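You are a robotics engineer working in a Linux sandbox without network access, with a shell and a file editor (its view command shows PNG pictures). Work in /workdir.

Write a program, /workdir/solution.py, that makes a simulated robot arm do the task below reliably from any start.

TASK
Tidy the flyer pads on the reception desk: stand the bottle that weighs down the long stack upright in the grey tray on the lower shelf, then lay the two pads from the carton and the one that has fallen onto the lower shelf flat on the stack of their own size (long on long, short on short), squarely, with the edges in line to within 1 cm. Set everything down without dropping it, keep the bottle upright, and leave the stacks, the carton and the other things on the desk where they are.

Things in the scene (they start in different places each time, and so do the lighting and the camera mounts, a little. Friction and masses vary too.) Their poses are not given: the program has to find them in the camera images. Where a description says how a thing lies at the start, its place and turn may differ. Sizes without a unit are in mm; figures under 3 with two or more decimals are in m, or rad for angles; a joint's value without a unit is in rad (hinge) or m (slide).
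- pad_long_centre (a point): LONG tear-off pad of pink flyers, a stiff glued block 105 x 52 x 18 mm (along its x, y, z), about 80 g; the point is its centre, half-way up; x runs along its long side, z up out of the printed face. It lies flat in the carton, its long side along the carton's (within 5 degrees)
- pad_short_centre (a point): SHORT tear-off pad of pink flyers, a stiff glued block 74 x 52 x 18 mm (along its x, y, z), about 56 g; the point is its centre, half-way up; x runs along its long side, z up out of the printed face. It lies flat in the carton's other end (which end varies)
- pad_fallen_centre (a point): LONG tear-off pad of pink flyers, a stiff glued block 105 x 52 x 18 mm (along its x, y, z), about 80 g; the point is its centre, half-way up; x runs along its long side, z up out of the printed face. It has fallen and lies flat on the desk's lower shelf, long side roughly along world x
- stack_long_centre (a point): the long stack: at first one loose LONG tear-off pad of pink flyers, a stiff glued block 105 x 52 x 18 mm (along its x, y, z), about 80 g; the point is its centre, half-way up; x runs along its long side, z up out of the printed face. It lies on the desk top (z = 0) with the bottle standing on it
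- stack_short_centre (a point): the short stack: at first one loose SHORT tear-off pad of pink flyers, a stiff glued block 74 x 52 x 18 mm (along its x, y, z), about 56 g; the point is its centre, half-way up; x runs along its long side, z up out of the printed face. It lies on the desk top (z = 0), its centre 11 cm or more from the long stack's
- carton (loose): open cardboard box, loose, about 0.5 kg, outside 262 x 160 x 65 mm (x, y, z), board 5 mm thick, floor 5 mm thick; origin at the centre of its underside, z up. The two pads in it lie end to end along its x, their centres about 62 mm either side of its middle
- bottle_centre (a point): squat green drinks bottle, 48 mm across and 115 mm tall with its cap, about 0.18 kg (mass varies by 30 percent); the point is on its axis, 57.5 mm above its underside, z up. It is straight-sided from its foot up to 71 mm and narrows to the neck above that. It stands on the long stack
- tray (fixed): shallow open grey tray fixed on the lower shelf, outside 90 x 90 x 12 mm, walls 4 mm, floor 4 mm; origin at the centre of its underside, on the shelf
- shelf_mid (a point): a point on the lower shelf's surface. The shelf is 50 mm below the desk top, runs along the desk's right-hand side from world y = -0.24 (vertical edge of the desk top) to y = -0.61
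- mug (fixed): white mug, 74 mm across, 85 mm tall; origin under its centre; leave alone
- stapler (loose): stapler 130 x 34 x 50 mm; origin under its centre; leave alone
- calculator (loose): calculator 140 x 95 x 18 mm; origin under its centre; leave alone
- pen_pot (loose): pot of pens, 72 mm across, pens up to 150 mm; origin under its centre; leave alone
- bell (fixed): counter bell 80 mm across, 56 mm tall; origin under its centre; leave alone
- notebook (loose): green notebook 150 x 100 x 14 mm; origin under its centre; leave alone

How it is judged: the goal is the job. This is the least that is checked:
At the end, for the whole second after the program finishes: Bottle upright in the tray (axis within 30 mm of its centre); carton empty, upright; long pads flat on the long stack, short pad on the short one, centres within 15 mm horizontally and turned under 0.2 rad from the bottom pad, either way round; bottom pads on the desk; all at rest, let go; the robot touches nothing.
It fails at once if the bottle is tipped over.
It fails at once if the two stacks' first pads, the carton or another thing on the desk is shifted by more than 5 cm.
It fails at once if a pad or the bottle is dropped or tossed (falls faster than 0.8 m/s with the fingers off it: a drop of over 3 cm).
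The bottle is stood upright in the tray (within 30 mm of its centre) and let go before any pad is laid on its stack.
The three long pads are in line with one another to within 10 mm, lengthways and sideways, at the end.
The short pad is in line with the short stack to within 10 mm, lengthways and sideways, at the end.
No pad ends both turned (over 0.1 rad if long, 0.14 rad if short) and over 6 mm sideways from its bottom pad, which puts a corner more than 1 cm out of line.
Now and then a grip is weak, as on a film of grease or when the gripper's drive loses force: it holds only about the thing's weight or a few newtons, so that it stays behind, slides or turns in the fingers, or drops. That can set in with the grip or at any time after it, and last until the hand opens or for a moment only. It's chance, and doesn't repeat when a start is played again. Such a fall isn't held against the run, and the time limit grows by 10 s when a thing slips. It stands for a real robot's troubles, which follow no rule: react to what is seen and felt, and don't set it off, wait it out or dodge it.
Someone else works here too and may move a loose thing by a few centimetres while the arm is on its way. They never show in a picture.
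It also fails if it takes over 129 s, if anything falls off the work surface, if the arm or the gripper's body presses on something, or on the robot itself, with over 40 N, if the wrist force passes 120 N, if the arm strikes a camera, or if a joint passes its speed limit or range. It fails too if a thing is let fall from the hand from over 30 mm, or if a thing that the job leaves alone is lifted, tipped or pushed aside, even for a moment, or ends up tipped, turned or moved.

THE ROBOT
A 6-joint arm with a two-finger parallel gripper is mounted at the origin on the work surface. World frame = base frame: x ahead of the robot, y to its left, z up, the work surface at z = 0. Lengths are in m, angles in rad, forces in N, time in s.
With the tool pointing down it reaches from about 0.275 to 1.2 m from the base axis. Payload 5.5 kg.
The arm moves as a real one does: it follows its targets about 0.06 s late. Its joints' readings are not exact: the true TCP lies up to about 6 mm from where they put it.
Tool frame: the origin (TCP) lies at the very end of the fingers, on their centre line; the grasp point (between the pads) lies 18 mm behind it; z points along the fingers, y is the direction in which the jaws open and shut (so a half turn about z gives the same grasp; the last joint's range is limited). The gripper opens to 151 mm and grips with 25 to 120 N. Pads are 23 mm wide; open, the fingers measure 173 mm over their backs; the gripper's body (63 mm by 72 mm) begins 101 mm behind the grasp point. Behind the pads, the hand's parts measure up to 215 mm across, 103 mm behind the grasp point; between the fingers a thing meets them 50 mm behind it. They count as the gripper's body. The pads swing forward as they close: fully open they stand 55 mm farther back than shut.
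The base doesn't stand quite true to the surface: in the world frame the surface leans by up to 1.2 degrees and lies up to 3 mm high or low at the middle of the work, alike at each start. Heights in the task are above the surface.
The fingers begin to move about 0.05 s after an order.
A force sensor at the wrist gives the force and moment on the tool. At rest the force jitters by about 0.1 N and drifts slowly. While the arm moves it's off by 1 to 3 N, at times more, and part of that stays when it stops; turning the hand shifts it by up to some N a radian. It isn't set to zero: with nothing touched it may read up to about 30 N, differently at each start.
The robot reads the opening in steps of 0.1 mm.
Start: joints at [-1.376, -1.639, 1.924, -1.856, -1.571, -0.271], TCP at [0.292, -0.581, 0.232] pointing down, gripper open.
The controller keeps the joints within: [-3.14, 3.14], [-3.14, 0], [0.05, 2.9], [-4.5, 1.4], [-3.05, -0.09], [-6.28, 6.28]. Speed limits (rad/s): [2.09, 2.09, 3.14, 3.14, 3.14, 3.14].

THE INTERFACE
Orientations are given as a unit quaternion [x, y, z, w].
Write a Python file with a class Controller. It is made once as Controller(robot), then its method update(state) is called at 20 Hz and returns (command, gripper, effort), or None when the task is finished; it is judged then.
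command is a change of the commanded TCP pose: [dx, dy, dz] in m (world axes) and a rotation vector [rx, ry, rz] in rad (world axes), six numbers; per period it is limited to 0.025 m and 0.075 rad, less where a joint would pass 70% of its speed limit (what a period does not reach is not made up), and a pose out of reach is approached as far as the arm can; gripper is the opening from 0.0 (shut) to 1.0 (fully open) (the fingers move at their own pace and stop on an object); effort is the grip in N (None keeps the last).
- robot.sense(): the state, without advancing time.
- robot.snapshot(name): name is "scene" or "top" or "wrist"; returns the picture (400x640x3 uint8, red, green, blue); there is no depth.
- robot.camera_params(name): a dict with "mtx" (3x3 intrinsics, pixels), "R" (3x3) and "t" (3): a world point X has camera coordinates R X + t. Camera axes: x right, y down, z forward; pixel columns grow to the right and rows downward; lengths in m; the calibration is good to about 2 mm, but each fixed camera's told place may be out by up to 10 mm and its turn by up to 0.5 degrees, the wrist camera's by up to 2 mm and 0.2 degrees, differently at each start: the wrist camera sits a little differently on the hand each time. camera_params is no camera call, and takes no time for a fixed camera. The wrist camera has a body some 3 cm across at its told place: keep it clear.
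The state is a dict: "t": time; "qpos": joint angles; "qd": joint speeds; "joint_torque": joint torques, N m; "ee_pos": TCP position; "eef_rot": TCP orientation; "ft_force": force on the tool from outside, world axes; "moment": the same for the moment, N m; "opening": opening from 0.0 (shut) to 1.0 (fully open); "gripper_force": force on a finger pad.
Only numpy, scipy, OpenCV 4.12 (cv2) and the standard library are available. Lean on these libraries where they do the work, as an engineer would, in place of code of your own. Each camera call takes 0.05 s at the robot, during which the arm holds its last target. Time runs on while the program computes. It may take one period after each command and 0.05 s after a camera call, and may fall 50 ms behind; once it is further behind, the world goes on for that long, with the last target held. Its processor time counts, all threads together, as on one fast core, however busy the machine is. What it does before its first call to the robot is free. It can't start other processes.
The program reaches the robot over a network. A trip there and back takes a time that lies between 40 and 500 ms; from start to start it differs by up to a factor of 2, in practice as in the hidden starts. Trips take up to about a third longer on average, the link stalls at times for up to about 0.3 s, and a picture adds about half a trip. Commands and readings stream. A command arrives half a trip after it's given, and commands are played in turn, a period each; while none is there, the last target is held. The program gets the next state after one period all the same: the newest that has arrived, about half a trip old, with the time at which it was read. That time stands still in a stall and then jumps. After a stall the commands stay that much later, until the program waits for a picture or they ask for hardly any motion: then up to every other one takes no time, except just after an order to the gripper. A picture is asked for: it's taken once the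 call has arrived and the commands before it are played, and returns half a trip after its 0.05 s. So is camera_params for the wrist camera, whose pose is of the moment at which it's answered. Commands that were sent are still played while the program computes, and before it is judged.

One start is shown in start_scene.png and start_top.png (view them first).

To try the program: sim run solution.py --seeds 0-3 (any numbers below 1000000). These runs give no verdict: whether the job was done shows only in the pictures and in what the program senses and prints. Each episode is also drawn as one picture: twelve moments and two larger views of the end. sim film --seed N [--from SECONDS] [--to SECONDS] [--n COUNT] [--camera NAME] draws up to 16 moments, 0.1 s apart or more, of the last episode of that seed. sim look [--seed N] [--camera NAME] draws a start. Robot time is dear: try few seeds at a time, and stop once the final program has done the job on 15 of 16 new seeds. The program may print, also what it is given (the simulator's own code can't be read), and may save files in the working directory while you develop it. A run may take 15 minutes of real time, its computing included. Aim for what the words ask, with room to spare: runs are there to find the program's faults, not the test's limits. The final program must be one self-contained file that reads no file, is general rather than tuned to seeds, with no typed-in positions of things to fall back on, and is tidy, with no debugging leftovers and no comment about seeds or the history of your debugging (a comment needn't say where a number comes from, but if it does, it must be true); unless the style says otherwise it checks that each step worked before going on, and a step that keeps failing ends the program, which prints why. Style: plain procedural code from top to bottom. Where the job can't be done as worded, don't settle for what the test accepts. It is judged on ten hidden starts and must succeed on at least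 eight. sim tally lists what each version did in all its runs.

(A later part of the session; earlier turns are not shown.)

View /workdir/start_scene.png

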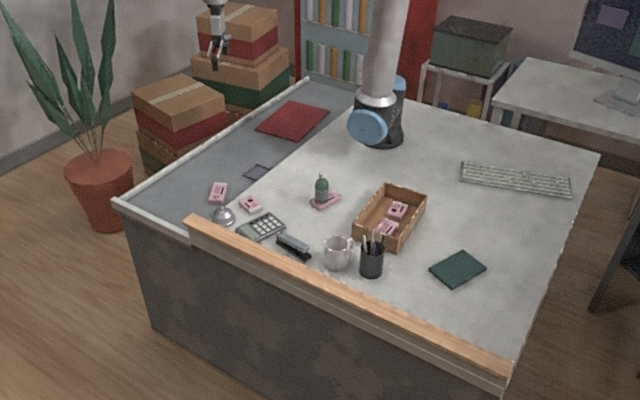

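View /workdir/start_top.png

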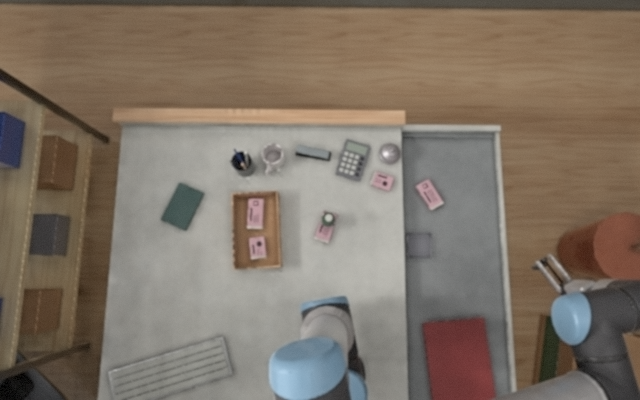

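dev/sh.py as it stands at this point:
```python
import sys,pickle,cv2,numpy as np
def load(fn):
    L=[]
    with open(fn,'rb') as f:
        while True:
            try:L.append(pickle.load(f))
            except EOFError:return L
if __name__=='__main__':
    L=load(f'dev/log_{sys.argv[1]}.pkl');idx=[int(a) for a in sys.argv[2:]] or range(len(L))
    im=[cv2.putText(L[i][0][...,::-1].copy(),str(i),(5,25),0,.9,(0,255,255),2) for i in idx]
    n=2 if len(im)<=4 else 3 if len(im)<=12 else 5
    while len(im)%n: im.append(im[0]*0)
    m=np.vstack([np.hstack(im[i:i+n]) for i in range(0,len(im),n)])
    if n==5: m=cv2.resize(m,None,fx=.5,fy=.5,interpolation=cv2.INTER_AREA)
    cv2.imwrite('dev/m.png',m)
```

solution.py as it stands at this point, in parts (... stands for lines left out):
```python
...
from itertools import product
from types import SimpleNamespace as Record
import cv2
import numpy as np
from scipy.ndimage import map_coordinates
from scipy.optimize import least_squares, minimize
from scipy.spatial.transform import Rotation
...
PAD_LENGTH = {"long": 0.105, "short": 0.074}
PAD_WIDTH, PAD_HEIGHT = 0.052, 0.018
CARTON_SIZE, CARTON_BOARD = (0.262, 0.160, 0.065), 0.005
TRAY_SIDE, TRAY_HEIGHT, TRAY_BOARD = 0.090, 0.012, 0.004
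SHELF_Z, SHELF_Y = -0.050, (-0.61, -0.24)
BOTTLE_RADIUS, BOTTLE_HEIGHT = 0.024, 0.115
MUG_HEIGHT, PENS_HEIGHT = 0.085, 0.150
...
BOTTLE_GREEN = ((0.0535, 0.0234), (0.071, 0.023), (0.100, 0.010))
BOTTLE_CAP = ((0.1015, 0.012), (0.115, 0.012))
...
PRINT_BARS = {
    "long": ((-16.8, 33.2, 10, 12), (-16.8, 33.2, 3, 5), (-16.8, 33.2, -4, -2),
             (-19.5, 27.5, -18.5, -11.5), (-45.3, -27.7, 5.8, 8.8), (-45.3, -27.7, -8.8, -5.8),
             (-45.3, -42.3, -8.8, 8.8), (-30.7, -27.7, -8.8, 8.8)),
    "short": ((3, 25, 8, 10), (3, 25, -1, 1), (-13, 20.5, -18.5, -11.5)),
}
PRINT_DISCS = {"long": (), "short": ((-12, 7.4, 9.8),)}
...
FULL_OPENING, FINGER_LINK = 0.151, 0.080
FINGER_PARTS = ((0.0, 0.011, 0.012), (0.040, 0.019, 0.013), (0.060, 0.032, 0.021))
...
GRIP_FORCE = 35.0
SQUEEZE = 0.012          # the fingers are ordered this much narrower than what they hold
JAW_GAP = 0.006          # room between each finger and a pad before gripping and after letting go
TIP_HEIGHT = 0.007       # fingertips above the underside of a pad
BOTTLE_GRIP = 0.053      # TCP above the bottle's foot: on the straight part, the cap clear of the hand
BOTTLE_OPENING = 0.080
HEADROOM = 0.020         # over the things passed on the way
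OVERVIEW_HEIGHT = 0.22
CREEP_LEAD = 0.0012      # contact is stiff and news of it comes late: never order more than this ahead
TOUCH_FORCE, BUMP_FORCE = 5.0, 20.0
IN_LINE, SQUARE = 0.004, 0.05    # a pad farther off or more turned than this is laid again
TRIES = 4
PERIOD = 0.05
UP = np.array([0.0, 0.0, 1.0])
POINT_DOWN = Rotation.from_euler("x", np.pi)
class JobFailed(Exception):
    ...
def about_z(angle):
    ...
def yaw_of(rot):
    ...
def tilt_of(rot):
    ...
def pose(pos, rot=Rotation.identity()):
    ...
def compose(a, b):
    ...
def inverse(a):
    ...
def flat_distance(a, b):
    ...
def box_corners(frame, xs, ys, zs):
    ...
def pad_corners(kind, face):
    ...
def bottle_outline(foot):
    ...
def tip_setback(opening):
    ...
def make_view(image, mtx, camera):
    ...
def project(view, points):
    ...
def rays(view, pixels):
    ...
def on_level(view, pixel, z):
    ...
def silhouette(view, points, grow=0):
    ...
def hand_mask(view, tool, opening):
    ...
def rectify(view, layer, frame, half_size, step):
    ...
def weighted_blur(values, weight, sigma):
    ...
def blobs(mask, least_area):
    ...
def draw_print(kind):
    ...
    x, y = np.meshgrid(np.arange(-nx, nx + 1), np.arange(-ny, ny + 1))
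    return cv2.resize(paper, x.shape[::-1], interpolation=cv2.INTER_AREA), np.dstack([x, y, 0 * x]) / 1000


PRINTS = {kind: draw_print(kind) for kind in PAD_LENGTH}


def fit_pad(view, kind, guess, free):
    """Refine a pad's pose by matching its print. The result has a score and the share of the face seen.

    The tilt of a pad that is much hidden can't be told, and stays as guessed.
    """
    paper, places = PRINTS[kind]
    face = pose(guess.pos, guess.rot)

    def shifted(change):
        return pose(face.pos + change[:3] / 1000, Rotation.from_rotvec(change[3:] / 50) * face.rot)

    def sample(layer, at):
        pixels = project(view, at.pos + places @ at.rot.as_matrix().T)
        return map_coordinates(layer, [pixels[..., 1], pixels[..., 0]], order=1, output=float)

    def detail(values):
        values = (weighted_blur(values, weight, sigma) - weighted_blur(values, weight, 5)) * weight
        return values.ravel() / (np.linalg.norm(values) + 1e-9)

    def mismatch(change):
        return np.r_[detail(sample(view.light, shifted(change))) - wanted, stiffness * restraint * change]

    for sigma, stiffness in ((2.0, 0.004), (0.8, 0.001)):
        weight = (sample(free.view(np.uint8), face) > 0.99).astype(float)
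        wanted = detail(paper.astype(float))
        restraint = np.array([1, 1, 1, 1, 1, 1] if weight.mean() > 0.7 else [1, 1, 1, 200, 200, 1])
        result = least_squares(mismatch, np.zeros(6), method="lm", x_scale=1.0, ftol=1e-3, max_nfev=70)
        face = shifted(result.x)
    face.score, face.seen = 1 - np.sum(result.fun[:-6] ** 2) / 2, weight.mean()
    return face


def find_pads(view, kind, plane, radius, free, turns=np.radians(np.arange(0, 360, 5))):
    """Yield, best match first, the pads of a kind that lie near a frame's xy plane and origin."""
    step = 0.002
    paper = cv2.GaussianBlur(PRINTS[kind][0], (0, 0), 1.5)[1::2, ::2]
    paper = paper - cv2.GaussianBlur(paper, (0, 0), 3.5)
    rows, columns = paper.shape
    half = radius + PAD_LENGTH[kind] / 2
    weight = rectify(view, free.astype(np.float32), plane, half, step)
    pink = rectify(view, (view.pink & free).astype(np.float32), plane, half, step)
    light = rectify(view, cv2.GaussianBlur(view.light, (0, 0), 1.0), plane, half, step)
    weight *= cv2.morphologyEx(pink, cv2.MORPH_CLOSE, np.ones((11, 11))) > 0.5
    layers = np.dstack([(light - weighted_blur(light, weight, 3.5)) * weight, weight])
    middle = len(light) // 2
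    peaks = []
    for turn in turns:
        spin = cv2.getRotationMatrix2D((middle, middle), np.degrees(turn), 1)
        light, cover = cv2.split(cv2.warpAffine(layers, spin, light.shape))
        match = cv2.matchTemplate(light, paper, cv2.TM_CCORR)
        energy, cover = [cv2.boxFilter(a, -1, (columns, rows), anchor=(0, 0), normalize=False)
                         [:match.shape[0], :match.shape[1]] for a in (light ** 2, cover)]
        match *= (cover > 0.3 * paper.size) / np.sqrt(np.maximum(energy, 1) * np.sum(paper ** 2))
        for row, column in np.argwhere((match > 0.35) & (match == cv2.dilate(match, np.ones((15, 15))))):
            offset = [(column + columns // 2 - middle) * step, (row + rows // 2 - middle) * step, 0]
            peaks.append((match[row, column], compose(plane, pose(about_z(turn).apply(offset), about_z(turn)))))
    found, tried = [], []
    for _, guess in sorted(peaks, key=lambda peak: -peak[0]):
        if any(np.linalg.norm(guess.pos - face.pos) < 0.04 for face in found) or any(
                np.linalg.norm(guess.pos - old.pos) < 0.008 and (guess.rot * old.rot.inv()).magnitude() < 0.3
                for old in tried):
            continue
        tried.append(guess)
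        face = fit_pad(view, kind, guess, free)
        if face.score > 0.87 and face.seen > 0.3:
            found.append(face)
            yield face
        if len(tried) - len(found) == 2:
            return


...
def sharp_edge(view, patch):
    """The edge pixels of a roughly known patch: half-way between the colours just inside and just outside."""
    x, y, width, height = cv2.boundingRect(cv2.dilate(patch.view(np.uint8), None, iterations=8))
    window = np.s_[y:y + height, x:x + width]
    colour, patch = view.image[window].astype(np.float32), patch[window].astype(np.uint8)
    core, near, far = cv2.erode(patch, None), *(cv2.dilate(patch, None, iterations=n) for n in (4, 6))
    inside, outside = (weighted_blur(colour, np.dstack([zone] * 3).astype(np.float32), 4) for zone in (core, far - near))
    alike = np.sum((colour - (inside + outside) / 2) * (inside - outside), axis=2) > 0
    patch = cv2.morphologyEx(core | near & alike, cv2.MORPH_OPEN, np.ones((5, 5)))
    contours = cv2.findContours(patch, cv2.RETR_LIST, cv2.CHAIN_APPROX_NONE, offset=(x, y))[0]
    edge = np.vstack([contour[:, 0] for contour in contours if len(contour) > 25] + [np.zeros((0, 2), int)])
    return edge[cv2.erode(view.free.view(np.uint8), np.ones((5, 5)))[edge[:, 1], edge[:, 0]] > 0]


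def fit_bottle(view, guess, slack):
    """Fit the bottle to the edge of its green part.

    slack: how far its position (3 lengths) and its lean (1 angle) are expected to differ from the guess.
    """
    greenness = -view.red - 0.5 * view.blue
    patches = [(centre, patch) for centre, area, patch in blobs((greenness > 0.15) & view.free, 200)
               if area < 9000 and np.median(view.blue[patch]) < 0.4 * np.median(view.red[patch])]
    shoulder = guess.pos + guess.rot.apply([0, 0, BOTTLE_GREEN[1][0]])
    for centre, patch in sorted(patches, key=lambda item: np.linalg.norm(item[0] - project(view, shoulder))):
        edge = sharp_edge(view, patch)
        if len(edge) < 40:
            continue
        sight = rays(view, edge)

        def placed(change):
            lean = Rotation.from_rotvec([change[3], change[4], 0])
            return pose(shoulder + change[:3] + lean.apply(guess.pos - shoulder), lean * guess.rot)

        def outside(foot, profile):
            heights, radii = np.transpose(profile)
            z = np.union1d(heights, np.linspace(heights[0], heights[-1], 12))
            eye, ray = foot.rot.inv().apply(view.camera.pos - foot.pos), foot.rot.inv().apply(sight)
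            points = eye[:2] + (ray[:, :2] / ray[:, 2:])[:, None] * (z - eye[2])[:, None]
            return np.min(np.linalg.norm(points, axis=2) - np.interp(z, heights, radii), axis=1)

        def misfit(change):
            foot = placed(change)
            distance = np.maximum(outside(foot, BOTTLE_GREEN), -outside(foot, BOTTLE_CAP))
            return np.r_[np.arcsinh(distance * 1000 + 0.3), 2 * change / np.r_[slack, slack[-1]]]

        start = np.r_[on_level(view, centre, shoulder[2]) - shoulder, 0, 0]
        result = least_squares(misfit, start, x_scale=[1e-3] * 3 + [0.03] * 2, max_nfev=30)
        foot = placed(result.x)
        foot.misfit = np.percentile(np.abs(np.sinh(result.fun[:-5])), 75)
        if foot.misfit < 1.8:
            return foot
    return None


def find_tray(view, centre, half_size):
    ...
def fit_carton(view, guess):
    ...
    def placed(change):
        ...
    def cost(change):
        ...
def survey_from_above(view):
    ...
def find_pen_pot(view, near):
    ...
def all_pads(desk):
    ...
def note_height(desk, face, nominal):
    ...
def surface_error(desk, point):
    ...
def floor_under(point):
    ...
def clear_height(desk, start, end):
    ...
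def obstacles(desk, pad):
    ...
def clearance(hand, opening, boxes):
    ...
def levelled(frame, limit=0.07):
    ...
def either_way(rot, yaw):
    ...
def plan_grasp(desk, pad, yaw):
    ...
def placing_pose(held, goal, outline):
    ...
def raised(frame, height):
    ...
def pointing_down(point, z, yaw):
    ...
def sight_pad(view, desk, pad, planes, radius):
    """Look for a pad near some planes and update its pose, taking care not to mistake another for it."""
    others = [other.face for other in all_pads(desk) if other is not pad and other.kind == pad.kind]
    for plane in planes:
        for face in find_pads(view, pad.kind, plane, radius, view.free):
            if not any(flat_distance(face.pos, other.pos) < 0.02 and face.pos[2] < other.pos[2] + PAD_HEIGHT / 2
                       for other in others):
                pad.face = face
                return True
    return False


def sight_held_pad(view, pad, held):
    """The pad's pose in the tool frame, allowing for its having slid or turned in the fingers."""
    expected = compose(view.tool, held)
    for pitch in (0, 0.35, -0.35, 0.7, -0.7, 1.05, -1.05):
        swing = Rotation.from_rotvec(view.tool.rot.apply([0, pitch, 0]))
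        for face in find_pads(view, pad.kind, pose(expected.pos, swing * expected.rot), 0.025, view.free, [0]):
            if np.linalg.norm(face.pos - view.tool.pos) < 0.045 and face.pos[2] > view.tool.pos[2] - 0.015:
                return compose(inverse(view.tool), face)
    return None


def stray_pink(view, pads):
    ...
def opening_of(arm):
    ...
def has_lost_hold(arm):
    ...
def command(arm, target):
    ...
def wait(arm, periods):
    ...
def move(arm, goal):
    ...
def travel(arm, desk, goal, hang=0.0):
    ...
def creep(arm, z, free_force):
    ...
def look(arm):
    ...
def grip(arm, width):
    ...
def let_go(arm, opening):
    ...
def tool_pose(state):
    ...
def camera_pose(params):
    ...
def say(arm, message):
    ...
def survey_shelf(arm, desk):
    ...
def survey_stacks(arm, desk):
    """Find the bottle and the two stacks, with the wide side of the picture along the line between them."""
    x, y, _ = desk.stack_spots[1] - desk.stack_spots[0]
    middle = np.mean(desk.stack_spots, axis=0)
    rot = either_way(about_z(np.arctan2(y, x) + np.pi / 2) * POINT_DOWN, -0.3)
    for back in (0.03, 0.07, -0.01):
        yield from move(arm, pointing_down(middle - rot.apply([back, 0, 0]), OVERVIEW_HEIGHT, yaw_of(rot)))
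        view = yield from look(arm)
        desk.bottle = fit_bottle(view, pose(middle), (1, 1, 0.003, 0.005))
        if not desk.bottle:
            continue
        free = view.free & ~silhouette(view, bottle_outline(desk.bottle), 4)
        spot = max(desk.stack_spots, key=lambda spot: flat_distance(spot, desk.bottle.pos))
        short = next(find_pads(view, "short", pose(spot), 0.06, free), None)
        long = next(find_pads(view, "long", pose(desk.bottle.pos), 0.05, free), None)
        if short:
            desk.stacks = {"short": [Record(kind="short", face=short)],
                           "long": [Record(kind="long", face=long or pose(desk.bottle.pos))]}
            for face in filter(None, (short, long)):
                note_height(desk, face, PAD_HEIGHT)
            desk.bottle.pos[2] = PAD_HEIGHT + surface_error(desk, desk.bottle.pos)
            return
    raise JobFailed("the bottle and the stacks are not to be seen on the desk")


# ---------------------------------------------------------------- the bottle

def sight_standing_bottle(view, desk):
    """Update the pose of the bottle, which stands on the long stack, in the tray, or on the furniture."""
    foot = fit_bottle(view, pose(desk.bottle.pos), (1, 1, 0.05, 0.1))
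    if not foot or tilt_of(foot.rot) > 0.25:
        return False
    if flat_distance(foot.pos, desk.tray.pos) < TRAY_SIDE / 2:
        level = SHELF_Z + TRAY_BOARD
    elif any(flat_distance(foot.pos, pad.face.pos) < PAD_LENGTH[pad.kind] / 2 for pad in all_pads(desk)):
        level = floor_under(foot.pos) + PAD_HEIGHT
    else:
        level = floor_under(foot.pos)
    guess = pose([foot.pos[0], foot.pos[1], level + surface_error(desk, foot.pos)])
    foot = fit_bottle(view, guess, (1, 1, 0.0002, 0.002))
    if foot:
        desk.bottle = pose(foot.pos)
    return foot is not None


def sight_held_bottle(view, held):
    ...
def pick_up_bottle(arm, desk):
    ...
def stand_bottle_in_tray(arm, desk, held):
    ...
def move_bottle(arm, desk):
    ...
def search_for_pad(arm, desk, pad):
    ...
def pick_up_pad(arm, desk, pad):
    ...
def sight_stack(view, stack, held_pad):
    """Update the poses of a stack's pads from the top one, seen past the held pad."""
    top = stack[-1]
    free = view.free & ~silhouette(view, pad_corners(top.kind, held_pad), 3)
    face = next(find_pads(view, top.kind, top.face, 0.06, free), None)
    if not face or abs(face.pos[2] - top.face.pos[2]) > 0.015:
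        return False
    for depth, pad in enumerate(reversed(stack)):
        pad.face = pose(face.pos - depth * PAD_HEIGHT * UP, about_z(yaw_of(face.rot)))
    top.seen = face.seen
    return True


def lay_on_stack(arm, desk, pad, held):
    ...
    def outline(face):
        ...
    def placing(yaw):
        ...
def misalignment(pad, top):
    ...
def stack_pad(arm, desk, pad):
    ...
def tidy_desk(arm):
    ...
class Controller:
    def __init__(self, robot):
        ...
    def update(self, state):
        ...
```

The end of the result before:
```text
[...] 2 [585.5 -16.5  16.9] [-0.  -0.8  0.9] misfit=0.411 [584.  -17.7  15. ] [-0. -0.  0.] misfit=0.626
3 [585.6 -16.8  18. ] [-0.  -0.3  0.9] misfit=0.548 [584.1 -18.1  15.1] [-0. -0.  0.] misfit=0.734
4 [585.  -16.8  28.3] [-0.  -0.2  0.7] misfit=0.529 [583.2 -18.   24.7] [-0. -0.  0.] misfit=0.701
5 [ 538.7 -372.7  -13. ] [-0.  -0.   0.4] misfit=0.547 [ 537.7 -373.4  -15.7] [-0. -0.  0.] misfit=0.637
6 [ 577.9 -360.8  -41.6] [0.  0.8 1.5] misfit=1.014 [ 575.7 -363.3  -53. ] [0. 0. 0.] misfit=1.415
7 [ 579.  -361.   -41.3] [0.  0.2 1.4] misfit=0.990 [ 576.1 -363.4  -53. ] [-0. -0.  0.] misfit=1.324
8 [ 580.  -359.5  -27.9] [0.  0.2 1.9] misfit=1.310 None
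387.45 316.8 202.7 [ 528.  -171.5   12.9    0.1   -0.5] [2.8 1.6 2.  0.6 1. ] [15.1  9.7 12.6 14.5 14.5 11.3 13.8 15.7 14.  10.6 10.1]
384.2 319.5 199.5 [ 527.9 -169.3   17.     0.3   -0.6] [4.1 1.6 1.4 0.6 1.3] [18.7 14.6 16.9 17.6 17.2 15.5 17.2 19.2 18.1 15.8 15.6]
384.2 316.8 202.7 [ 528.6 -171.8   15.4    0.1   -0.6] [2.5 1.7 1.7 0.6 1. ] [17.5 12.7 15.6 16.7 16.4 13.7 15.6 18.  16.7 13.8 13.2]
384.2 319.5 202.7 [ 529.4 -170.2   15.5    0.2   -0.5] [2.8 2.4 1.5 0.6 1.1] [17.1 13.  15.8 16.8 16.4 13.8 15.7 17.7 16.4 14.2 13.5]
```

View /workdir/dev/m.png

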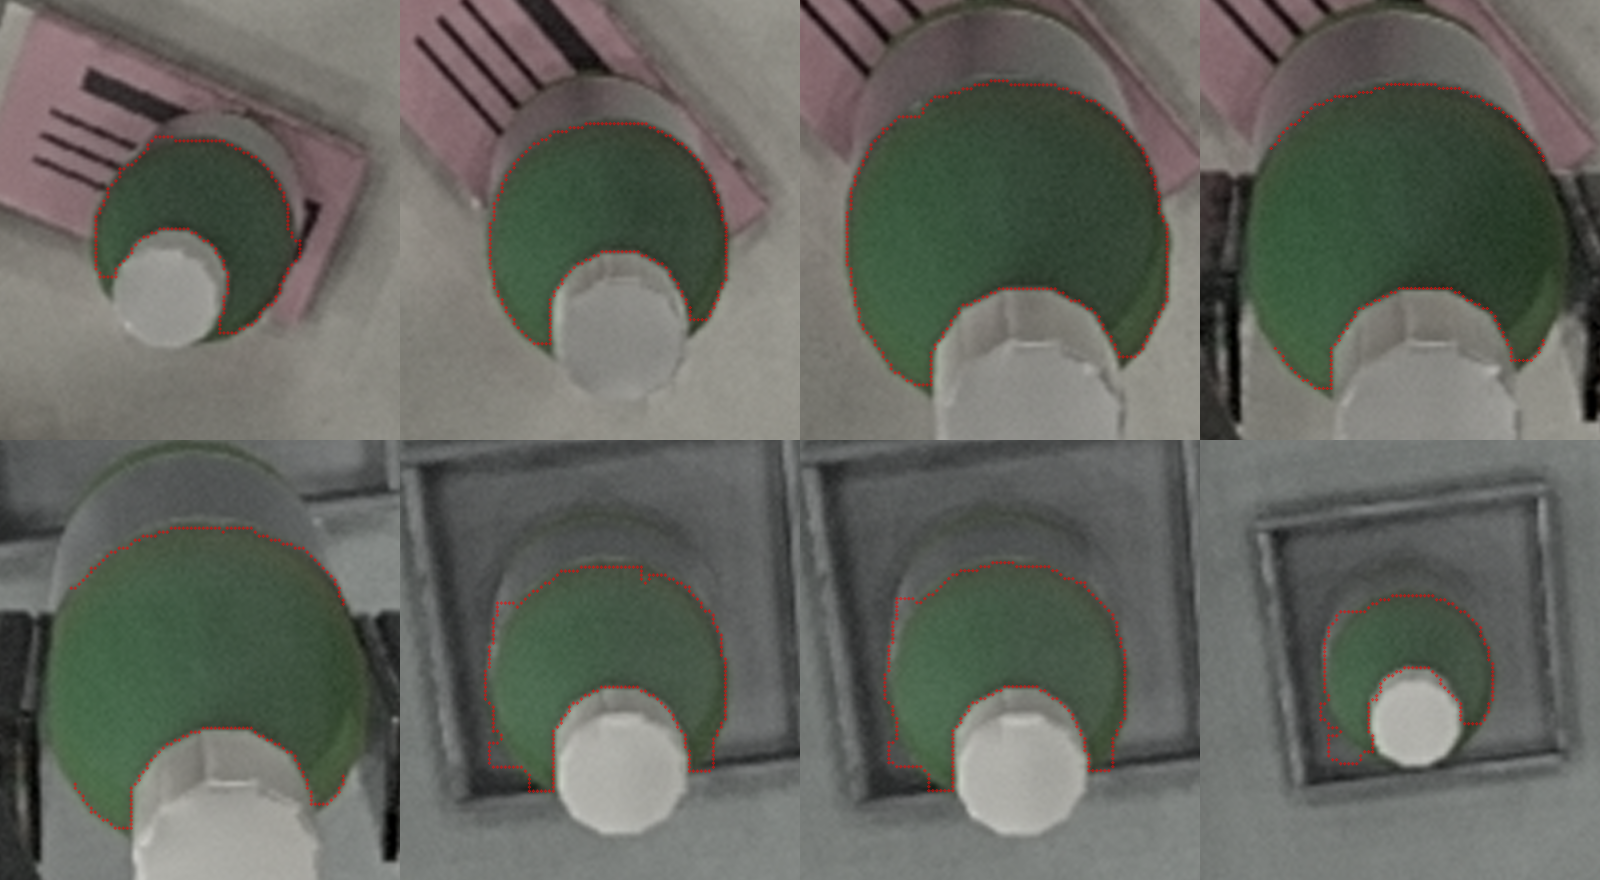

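```bash
cd /workdir; cat > dev/ed.py <<'E'
s=open('solution.py').read()
def rep(a,b):
    global s
    assert s.count(a)==1,(s.count(a),a)
    s=s.replace(a,b)
def between(a,b,new):
    global s
    i=s.index(a);j=s.index(b,i);s=s[:i]+new+s[j:]
def save(): open('solution.py','w').write(s)
E
python3 - <<'E'
exec(open('/workdir/dev/ed.py').read())
rep("for n in (4, 6))","for n in (3, 5))")
rep("np.sinh(result.fun[:-5])), 75)","np.sinh(result.fun[:-5])), 70)")
rep("foot.misfit < 1.8","foot.misfit < 2.5")
rep("def sight_standing_bottle(view, desk):",'''def sight_pad_under_bottle(view, desk, foot):
    """Measure the long stack where it shows beside the bottle; a closer look corrects all heights."""
    bottom = desk.stacks["long"][0]
    free = view.free & ~silhouette(view, bottle_outline(foot), 4)
    face = next(find_pads(view, "long", bottom.face, 0.05, free), None)
    if face and abs(face.pos[2] - bottom.face.pos[2]) < 0.012:
        bottom.face = face
        error = face.pos[2] - PAD_HEIGHT - surface_error(desk, face.pos)
        desk.heights = [(x, y, z + error) for x, y, z in desk.heights]


def sight_standing_bottle(view, desk):''')
rep('''        return False
    if flat_distance(foot.pos, desk.tray.pos)''','''        return False
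    if flat_distance(foot.pos, desk.stacks["long"][0].face.pos) < 0.1:
        sight_pad_under_bottle(view, desk, foot)
    if flat_distance(foot.pos, desk.tray.pos)''')
rep('''face=long or pose(desk.bottle.pos))]}''','''face=long or pose(desk.bottle.pos))]}''')
save()
E
sim run dev/wrap.py --seeds 0
```

```text
seed 0: ran (72.06 s, 2.58 s of it while the program computed)
  peaks (forces smoothed over 0.04 s; joint_speed as a share of its limit): {'wrist_N': 21.69, 'joint_speed': 0.39}
  printed:
    /workdir/dev/log_406.81.pkl
       [2.5] LOOK 0 [ 460. -375.  220.] [-90.  -0. 180.]  drift [0. 0. 0.] open 151.0 0
       [2.5] fit_pad long [ 373.9 -313.9  -40.6] [161.7  -0.5  -2.3] score=0.967 seen=1.000
       [2.5] find_tray  [ 572.9 -373.7  -38. ] [6. 0. 0.] score=0.064
       [5.0] LOOK 1 [553.5 -65.6 220. ] [ -25.6    0.  -180. ]  drift [-0. -0. -0.] open 151.0 0
       [5.0] fit_bottle  [585.6 -17.7  17.4] [ 0. -0. -0.] misfit=0.471
       [5.0] fit_pad short [ 525.1 -171.7    7.8] [-114.7   -0.7   -1.4] score=0.990 seen=1.000
       [5.0] fit_pad long [596.9  -4.4  14.2] [41.1  0.   0. ] score=0.977 seen=0.388
       [6.7] LOOK 2 [585.6 -17.7 147.4] [  -0.   -0. -180.]  drift [ 0. -0. -0.] open 80.0 0
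       [6.7] fit_bottle  [585.2 -16.6  17. ] [-0.  -0.5  0.8] misfit=0.378
       [6.7] fit_pad long [595.6  -5.2  14.9] [40.7  0.   0. ] score=0.979 seen=0.409
       [6.7] fit_bottle  [584.  -17.7  14.8] [-0. -0.  0.] misfit=0.515
       [8.2] LOOK 3 [584.  -17.7  67.8] [  0.  -0. 180.]  drift [ 0. -0.  0.] open 80.0 0
       [8.2] fit_bottle  [585.6 -16.7  18. ] [-0.  -0.2  1.1] misfit=0.484
       [8.2] fit_pad long [596.1  -5.5  15.9] [40.7  0.   0. ] score=0.985 seen=0.424
       [8.2] fit_bottle  [584.4 -18.1  15.8] [-0. -0.  0.] misfit=0.589
       [10.1] LOOK 4 [584.2 -18.   80.6] [  -0.    0. -180.]  drift [-0.2  0.1 -0.2] open 45.6 36
       [10.1] fit_bottle  [584.8 -16.8  27.6] [-0.  -0.3  0.6] misfit=0.435
       [10.1] sight_held_bottle  [ 0.6 -1.2 53. ] [   0.     0.3 -179.4] 
       [14.2] LOOK 5 [ 538.  -373.6   40.4] [  -0.   -0. -180.]  drift [ 0.1  0.1 -0. ] open 45.6 36
       [14.2] fit_bottle  [ 538.2 -372.5  -12.3] [-0.  -0.1  0.6] misfit=0.531
       [14.2] sight_held_bottle  [ 0.2 -1.1 52.7] [   0.     0.1 -179.4] 
       [14.2] find_tray  [ 576.3 -362.8  -44.6] [6. 0. 0.] score=0.041
       [17.3] creep touch z-goal 14.1 [-0.9  0.7  7.5]
       [19.3] LOOK 6 [ 576.4 -362.9   85.2] [ -0.  -0. 180.]  drift [ 0.1 -0.1  0.2] open 80.0 0
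       [19.3] fit_bottle  [ 576.6 -359.9  -44.5] [0.  0.6 1.3] misfit=0.754
       [19.3] fit_bottle  [ 575.1 -361.9  -52.4] [-0. -0.  0.] misfit=0.942
      19.3 s  the bottle stands in the tray, 1 mm off its centre
       [19.3] plan_grasp  room 10.7 w 0.052 merit 5.0
       [21.4] LOOK 7 [ 373.9 -313.9  105. ] [ -18.3    0.  -180. ]  drift [-0. -0. -0.] open 64.0 0
       [21.4] fit_pad long [ 371.8 -316.   -37.3] [161.8  -0.2  -2. ] score=0.980 seen=1.000
       [21.4] plan_grasp  room 14.1 w 0.052 merit 5.0
       [23.0] LOOK 8 [ 371.8 -316.   -34.6] [ -18.2    0.  -180. ]  drift [-0.  0. -0.] open 64.0 0
       [23.0] fit_pad long [ 371.9 -317.   -36. ] [161.7  -0.2  -1. ] score=0.988 seen=1.000
       [23.0] plan_grasp  room 15.3 w 0.052 merit 5.0
       [27.4] LOOK 9 [533.5 -59.3 108.2] [  40.7    0.  -180. ]  drift [-0.1  0.  -0.1] open 50.3 37
       [27.4] fit_pad long [533.2 -58.8 123.8] [-139.3   -0.3   -1.6] score=0.984 seen=0.954
       [27.4] sight_held_pad  [  0.1  -0.6 -15.6] [-180.     0.3  178.4] 
       [27.4] fit_pad long [596.3  -6.5  15.1] [40.6  0.   2.9] score=0.985 seen=0.948
       [29.9] LOOK 10 [596.6  -7.1  33.1] [  40.6    0.  -180. ]  drift [-0. -0. -0.] open 50.3 37
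       [29.9] fit_pad long [596.3  -6.6  48.5] [-139.4   -0.3   -1.6] score=0.986 seen=0.954
       [29.9] sight_held_pad  [  0.1  -0.6 -15.4] [-180.     0.3  178.4] 
       [32.1] creep None z-goal 0.4 [ 0.1 -0.2  0.1]
       [34.5] creep touch z-goal 4.4 [-2.7  0.5  9.8]
       [36.3] LOOK 11 [596.4  -6.5  83.6] [ 40.7  -0.  180. ]  drift [ 0.1 -0.   0.1] open 64.0 0
       [36.3] fit_pad long [596.   -6.7  32.5] [-139.5    0.1   -1.2] score=0.988 seen=1.000
      36.3 s  the fallen pad lies -0.4 mm along, 0.1 mm across and -0.001 rad turned from the one below
       [36.3] plan_grasp  room 9.3 w 0.052 merit 5.0
       [38.3] LOOK 12 [485.1 154.1 105. ] [  70.6    0.  -180. ]  drift [-0.  0. -0.] open 64.0 0
       [38.3] fit_pad long [473.2 152.2  22.6] [-110.4    0.2   -0.9] score=0.990 seen=1.000
       [38.3] plan_grasp  room 8.9 w 0.052 merit 5.0
       [40.0] LOOK 13 [473.2 152.2  25.3] [  69.6    0.  -180. ]  drift [-0. -0. -0.] open 64.0 0
       [40.0] fit_pad long [473.7 151.8  22.1] [-110.4   -0.3   -1.3] score=0.987 seen=1.000
       [40.0] plan_grasp  room 8.4 w 0.052 merit 5.0
       [43.7] LOOK 14 [533.3 -60.3 108.5] [  40.5    0.  -180. ]  drift [-0.1  0.  -0.1] open 50.3 36
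       [43.7] fit_pad long [533.1 -59.7 124. ] [-139.4    0.    -1.7] score=0.989 seen=0.955
       [43.7] sight_held_pad  [  0.3  -0.6 -15.5] [180.   -0.1 178.3] 
       [43.7] fit_pad long [597.2  -6.7  33.9] [-139.6   -0.7    6.5] score=0.989 seen=0.927
       [46.0] LOOK 15 [597.3  -7.3  52.1] [ 40.4   0.  180. ]  drift [-0. -0.  0.] open 50.3 36
       [46.0] fit_pad long [597.2  -6.6  67.7] [-139.6    0.3   -2.1] score=0.988 seen=0.956
       [46.0] sight_held_pad  [  0.3  -0.6 -15.6] [180.   -0.3 177.9] 
       [48.1] creep None z-goal 0.4 [ 0.3 -0.2 -0.4]
       [50.6] creep touch z-goal 3.8 [-4.2  1.2 12.7]
       [52.5] LOOK 16 [597.3  -6.7 101.8] [ 40.4  -0.  180. ]  drift [ 0.1 -0.   0.1] open 64.0 0
       [52.5] fit_pad long [596.6  -6.4  50.7] [-139.6   -0.6   -0.7] score=0.991 seen=1.000
      52.5 s  the carton's long pad lies 0.2 mm along, -0.5 mm across and 0.000 rad turned from the one below
       [52.5] plan_grasp  room 9.3 w 0.052 merit 5.0
       [54.7] LOOK 17 [514.4 273.  105. ] [  81.6    0.  -180. ]  drift [-0. -0. -0.] open 64.0 0
       [54.7] fit_pad short [501.5 268.9  21.2] [-104.5   -0.5   -0.4] score=0.987 seen=1.000
       [54.7] plan_grasp  room 8.0 w 0.052 merit 5.0
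       [56.5] LOOK 18 [501.5 268.9  23.8] [  75.5   -0.  -180. ]  drift [-0.  0. -0.] open 64.0 0
       [56.5] fit_pad short [502.  269.2  22.7] [-104.5   -0.3   -0.3] score=0.984 seen=1.000
       [56.5] plan_grasp  room 9.0 w 0.052 merit 5.0
       [61.5] LOOK 19 [ 497.  -232.5  107.9] [  65.3   -0.  -180. ]  drift [-0.  0. -0.] open 50.3 36
       [61.5] fit_pad short [ 496.4 -232.2  123. ] [-114.6   -0.8   -0.7] score=0.979 seen=0.975
       [61.5] sight_held_pad  [  0.   -0.7 -15.1] [179.8   0.8 179.3] 
       [61.5] fit_pad short [ 528.6 -172.8   13.8] [-115.5   -9.     7.2] score=0.993 seen=1.000
       [63.7] LOOK 20 [ 529.2 -173.2   32.3] [  64.4    0.  -180. ]  drift [-0. -0.  0.] open 50.3 36
       [63.7] fit_pad short [ 528.5 -172.9   47.2] [-115.4   -1.    -0.2] score=0.979 seen=0.976
       [63.7] sight_held_pad  [ -0.   -0.7 -15. ] [179.8   1.  179.8] 
       [65.8] creep None z-goal 0.4 [ 0.2 -0.3  0.1]
       [68.3] creep touch z-goal 4.1 [-4.2  2.6 14. ]
       [70.0] LOOK 21 [ 528.6 -172.9   82.1] [ 64.3   0.  180. ]  drift [ 0.  -0.   0.1] open 64.0 0
       [70.0] fit_pad short [ 528.2 -172.7   31.2] [-115.6   -0.2   -0.4] score=0.989 seen=1.000
      70.0 s  the carton's short pad lies 0.1 mm along, -0.4 mm across and -0.003 rad turned from the one below
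      70.4 s  done
    [387.5   0.  316.8   0.  387.5 202.7] [  95.3  -10.2 -223. ] [ 90.    0.  -20.5] 
seed 0 drawn, picture: /workdir/pics/film_5_0.png
1 run
```

View /workdir/pics/film_5_0.png

```bash
cd /workdir; python3 dev/sh.py 406.81 8 9 10 11 13 14 15 16 18 19 20 21
```

View /workdir/dev/m.png

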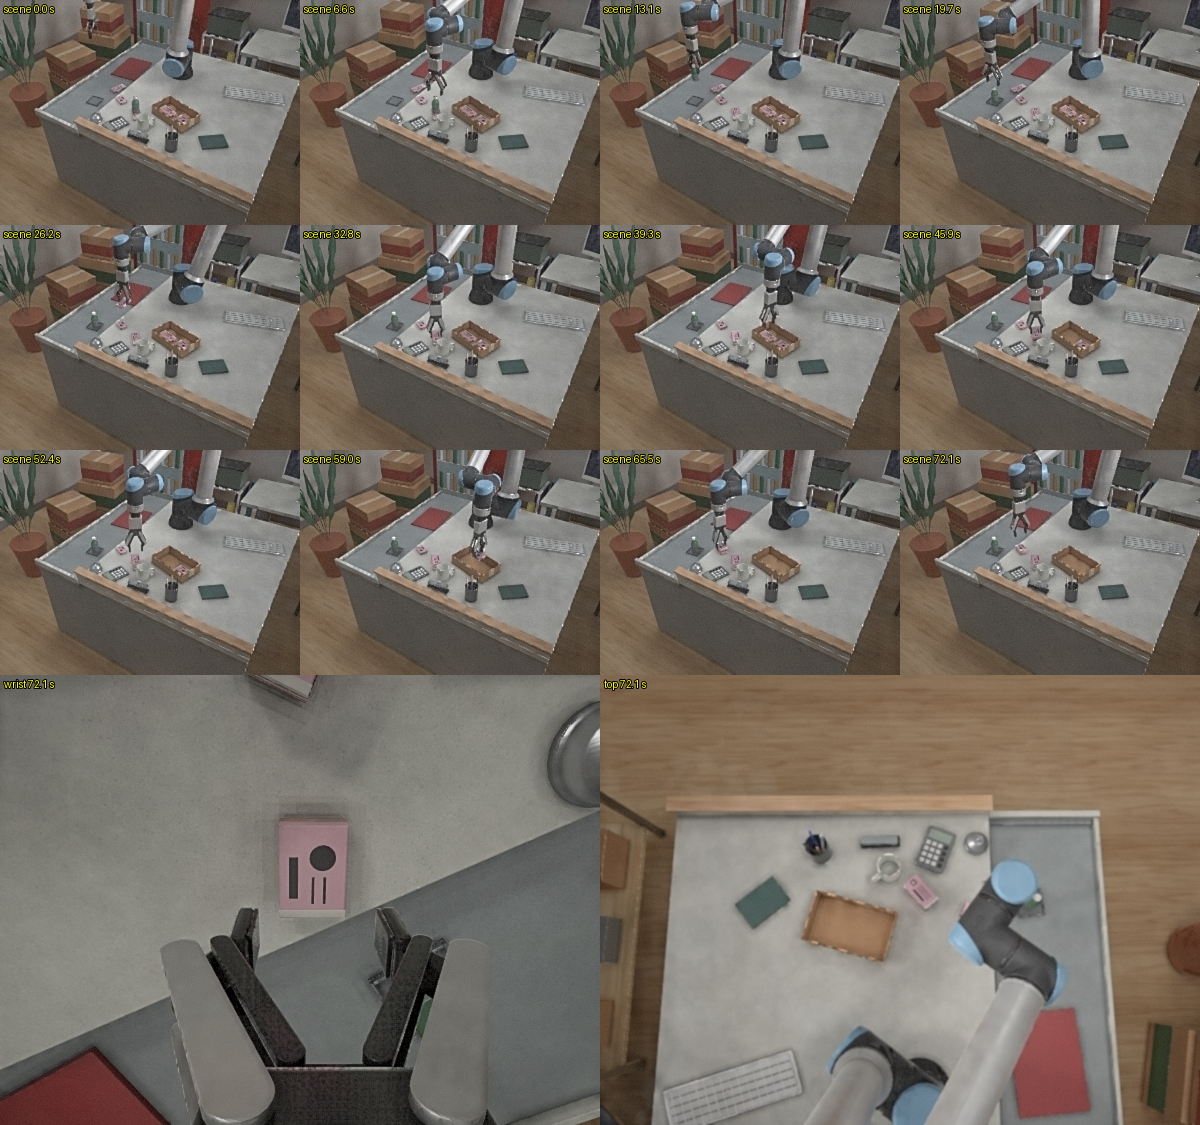

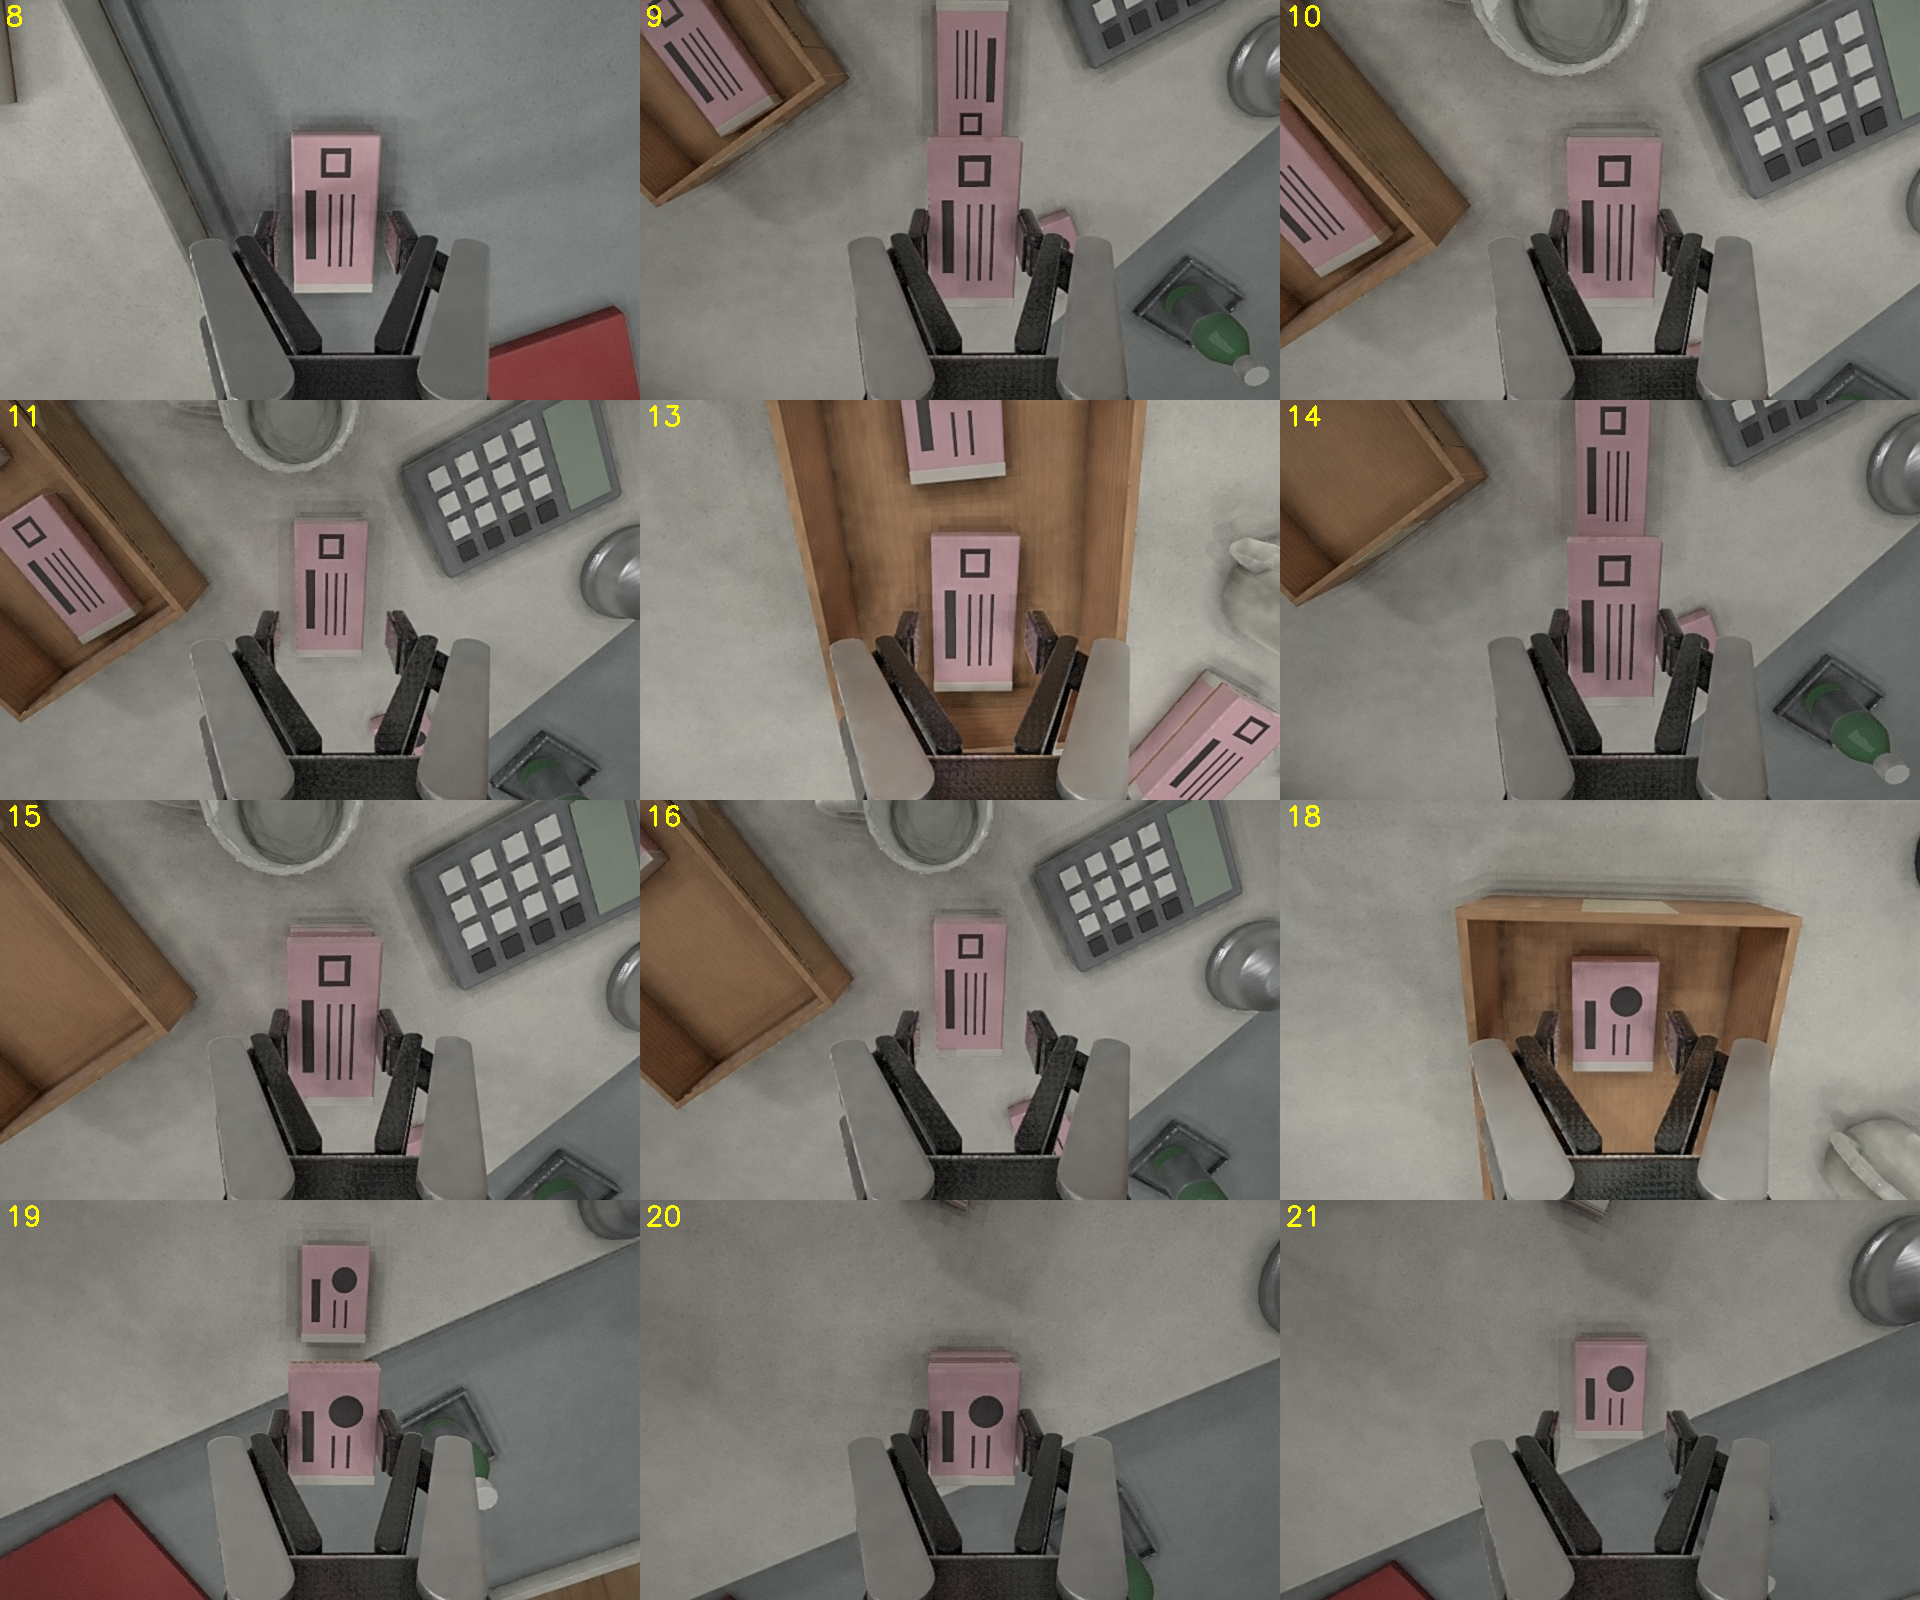

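```bash
cd /workdir; python3 - <<'E'
exec(open('/workdir/dev/ed.py').read())
rep("def fit_pad(view, kind, guess, free):","def fit_pad(view, kind, guess, free, flat):")
rep("The tilt of a pad that is much hidden can't be told, and stays as guessed.","The tilt stays as guessed if the pad is known to lie flat, or is too much hidden to tell.")
rep("np.array([1, 1, 1, 1, 1, 1] if weight.mean() > 0.7 else [1, 1, 1, 200, 200, 1])","np.array([1, 1, 1, 200, 200, 1] if flat or weight.mean() < 0.7 else 1)")
rep("radius, free, turns=","radius, free, flat=False, turns=")
rep("fit_pad(view, kind, guess, free)\n        if face","fit_pad(view, kind, guess, free, flat)\n        if face")
rep("view.free, [0]):","view.free, turns=[0]):")
rep('pose(spot), 0.06, free)','pose(spot), 0.06, free, flat=True)')
rep('pose(desk.bottle.pos), 0.05, free)','pose(desk.bottle.pos), 0.05, free, flat=True)')
rep('bottom.face, 0.05, free)','bottom.face, 0.05, free, flat=True)')
rep('top.face, 0.06, free)','pose(top.face.pos), 0.06, free, flat=True)')
save()
E
sim run dev/wrap.py --seeds 1-4 > dev/o1.txt; grep -vE "LOOK|fit_pad|plan_grasp|fit_bottle|creep None" dev/o1.txt
```

```text
seed 1: ran (75.38 s, 2.6 s of it while the program computed)
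  peaks (forces smoothed over 0.04 s; joint_speed as a share of its limit): {'wrist_N': 19.73, 'joint_speed': 0.47}
  printed:
    /workdir/dev/log_406.81.pkl
       [3.0] find_tray  [ 593.2 -356.2  -38. ] [9. 0. 0.] score=0.069
       8.6 s  the bottle has moved
       [13.5] sight_held_bottle  [ 0.6 -1.7 52.2] [ -0.    0.2 179.8] 
       [17.1] sight_held_bottle  [ 0.5 -1.8 50.8] [ -0.   -0.2 179.7] 
       [17.1] find_tray  [ 591.3 -350.3  -41.9] [3. 0. 0.] score=0.038
       [22.8] creep touch z-goal 7.7 [-1.1  1.1  7.7]
      24.8 s  the bottle stands in the tray, 2 mm off its centre
       [32.9] sight_held_pad  [  0.3  -2.5 -15.6] [179.9   0.8 179.4] 
       [35.2] sight_held_pad  [  0.2  -2.4 -15.3] [ 179.8    0.7 -179.8] 
       [39.4] creep touch z-goal 5.1 [-3.3  1.8 11.3]
      41.2 s  the fallen pad lies -0.5 mm along, 0.1 mm across and 0.001 rad turned from the one below
       [49.0] sight_held_pad  [  0.3  -2.4 -15. ] [ -0.1  -0.8 179.5] 
       [51.2] sight_held_pad  [  0.3  -2.4 -15. ] [ -0.1  -0.8 179.7] 
       [55.6] creep touch z-goal 4.7 [-3.1  1.7 10. ]
      57.3 s  the carton's long pad lies 0.0 mm along, -0.1 mm across and -0.003 rad turned from the one below
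       [65.1] sight_held_pad  [  0.2  -2.3 -15.9] [  -0.4   -1.  -178.5] 
       [67.3] sight_held_pad  [  0.   -2.2 -15.5] [  -0.5   -1.1 -178.8] 
       [71.5] creep touch z-goal 4.8 [-2.6  0.7 10.8]
      73.2 s  the carton's short pad lies 0.5 mm along, -0.0 mm across and 0.002 rad turned from the one below
      73.6 s  done
    [387.5   0.  316.8   0.  387.5 202.7] [  95.3  -10.2 -223. ] [ 90.    0.  -20.5] 
seed 2: ran (24.3 s, 1.38 s of it while the program computed)
  peaks (forces smoothed over 0.04 s; joint_speed as a share of its limit): {'wrist_N': 9.82, 'joint_speed': 0.46}; upsets: ['pad_fallen was moved 19 mm at 14.4 s']
  printed:
    /workdir/dev/log_406.81.pkl
       [2.5] find_tray  [ 516.8 -422.5  -38. ] [69.  0.  0.] score=0.062
       [10.6] sight_held_bottle  [-0.1 -1.7 53. ] [  -0.    -0.1 -179.2] 
       [15.0] sight_held_bottle  [-5.1 -6.4 49.1] [  -0.1   -3.7 -176.7] 
      15.0 s  the bottle has slipped in the fingers
       [15.0] find_tray  [ 520.  -417.2  -38.5] [72.  0.  0.] score=0.055
       [19.0] creep touch z-goal 9.2 [0.5 1.5 5.5]
      22.8 s  stopped: the bottle is not to be seen standing upright
    [387.5   0.  316.8   0.  387.5 202.7] [  95.3  -10.2 -223. ] [ 90.    0.  -20.5] 
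seed 3: ran (10.85 s, 1.1 s of it while the program computed)
  peaks (forces smoothed over 0.04 s; joint_speed as a share of its limit): {'wrist_N': 6.84, 'joint_speed': 0.36}; upsets: ['pad_fallen was moved 25 mm at 2.3 s']
  printed:
    /workdir/dev/log_406.81.pkl
       [3.0] find_tray  [ 423.2 -351.1  -38. ] [72.  0.  0.] score=0.073
       9.1 s  stopped: the bottle is not to be seen standing upright
    [387.5   0.  316.8   0.  387.5 202.7] [  95.3  -10.2 -223. ] [ 90.    0.  -20.5] 
seed 4: ran (80.35 s, 2.35 s of it while the program computed)
  peaks (forces smoothed over 0.04 s; joint_speed as a share of its limit): {'wrist_N': 22.97, 'joint_speed': 0.52}
  printed:
    /workdir/dev/log_406.81.pkl
       [3.0] find_tray  [ 546.8 -441.6  -38. ] [21.  0.  0.] score=0.065
       [12.2] sight_held_bottle  [ 0.8 -1.2 52.5] [   0.     0.5 -179.8] 
       [17.2] sight_held_bottle  [-0.3 -0.5 52.5] [ -0.   -0.  179.8] 
       [17.2] find_tray  [ 556.6 -437.8  -48.2] [21.  0.  0.] score=0.047
       [20.2] creep touch z-goal 14.8 [-0.9  1.   6.8]
      22.3 s  the bottle stands in the tray, 2 mm off its centre
       [30.8] sight_held_pad  [ -0.3  -1.  -14.2] [179.9   0.8 179.5] 
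       [33.2] sight_held_pad  [ -0.3  -1.  -14.2] [179.9   0.8 179.6] 
       [38.7] creep touch z-goal 3.4 [-1.6 -0.5  5.4]
      40.5 s  the fallen pad lies 0.2 mm along, -0.1 mm across and 0.002 rad turned from the one below
       [50.0] sight_held_pad  [  0.2  -1.1 -15.9] [ 179.9    1.3 -179.8] 
       [52.3] sight_held_pad  [  0.3  -1.1 -15.9] [ 179.9    1.2 -179.1] 
       [57.6] creep touch z-goal 4.0 [-3.7 -1.2  8.7]
      59.4 s  the carton's long pad lies 0.2 mm along, 0.2 mm across and -0.004 rad turned from the one below
       [68.9] sight_held_pad  [  0.3  -1.2 -15.8] [179.4   1.6 179.4] 
       [71.2] sight_held_pad  [  0.3  -1.1 -15.7] [ 179.4    0.7 -179.7] 
       [76.3] creep touch z-goal 4.2 [-2.9  1.1  9.6]
      78.2 s  the carton's short pad lies -0.0 mm along, 0.2 mm across and 0.001 rad turned from the one below
      78.6 s  done
    [387.5   0.  316.8   0.  387.5 202.7] [  95.3  -10.2 -223. ] [ 90.    0.  -20.5] 
seed 1 drawn, picture: /workdir/pics/film_9_1.png
seed 2 drawn, picture: /workdir/pics/film_9_2.png
seed 3 drawn, picture: /workdir/pics/film_9_3.png
seed 4 drawn, picture: /workdir/pics/film_9_4.png
4 run
```

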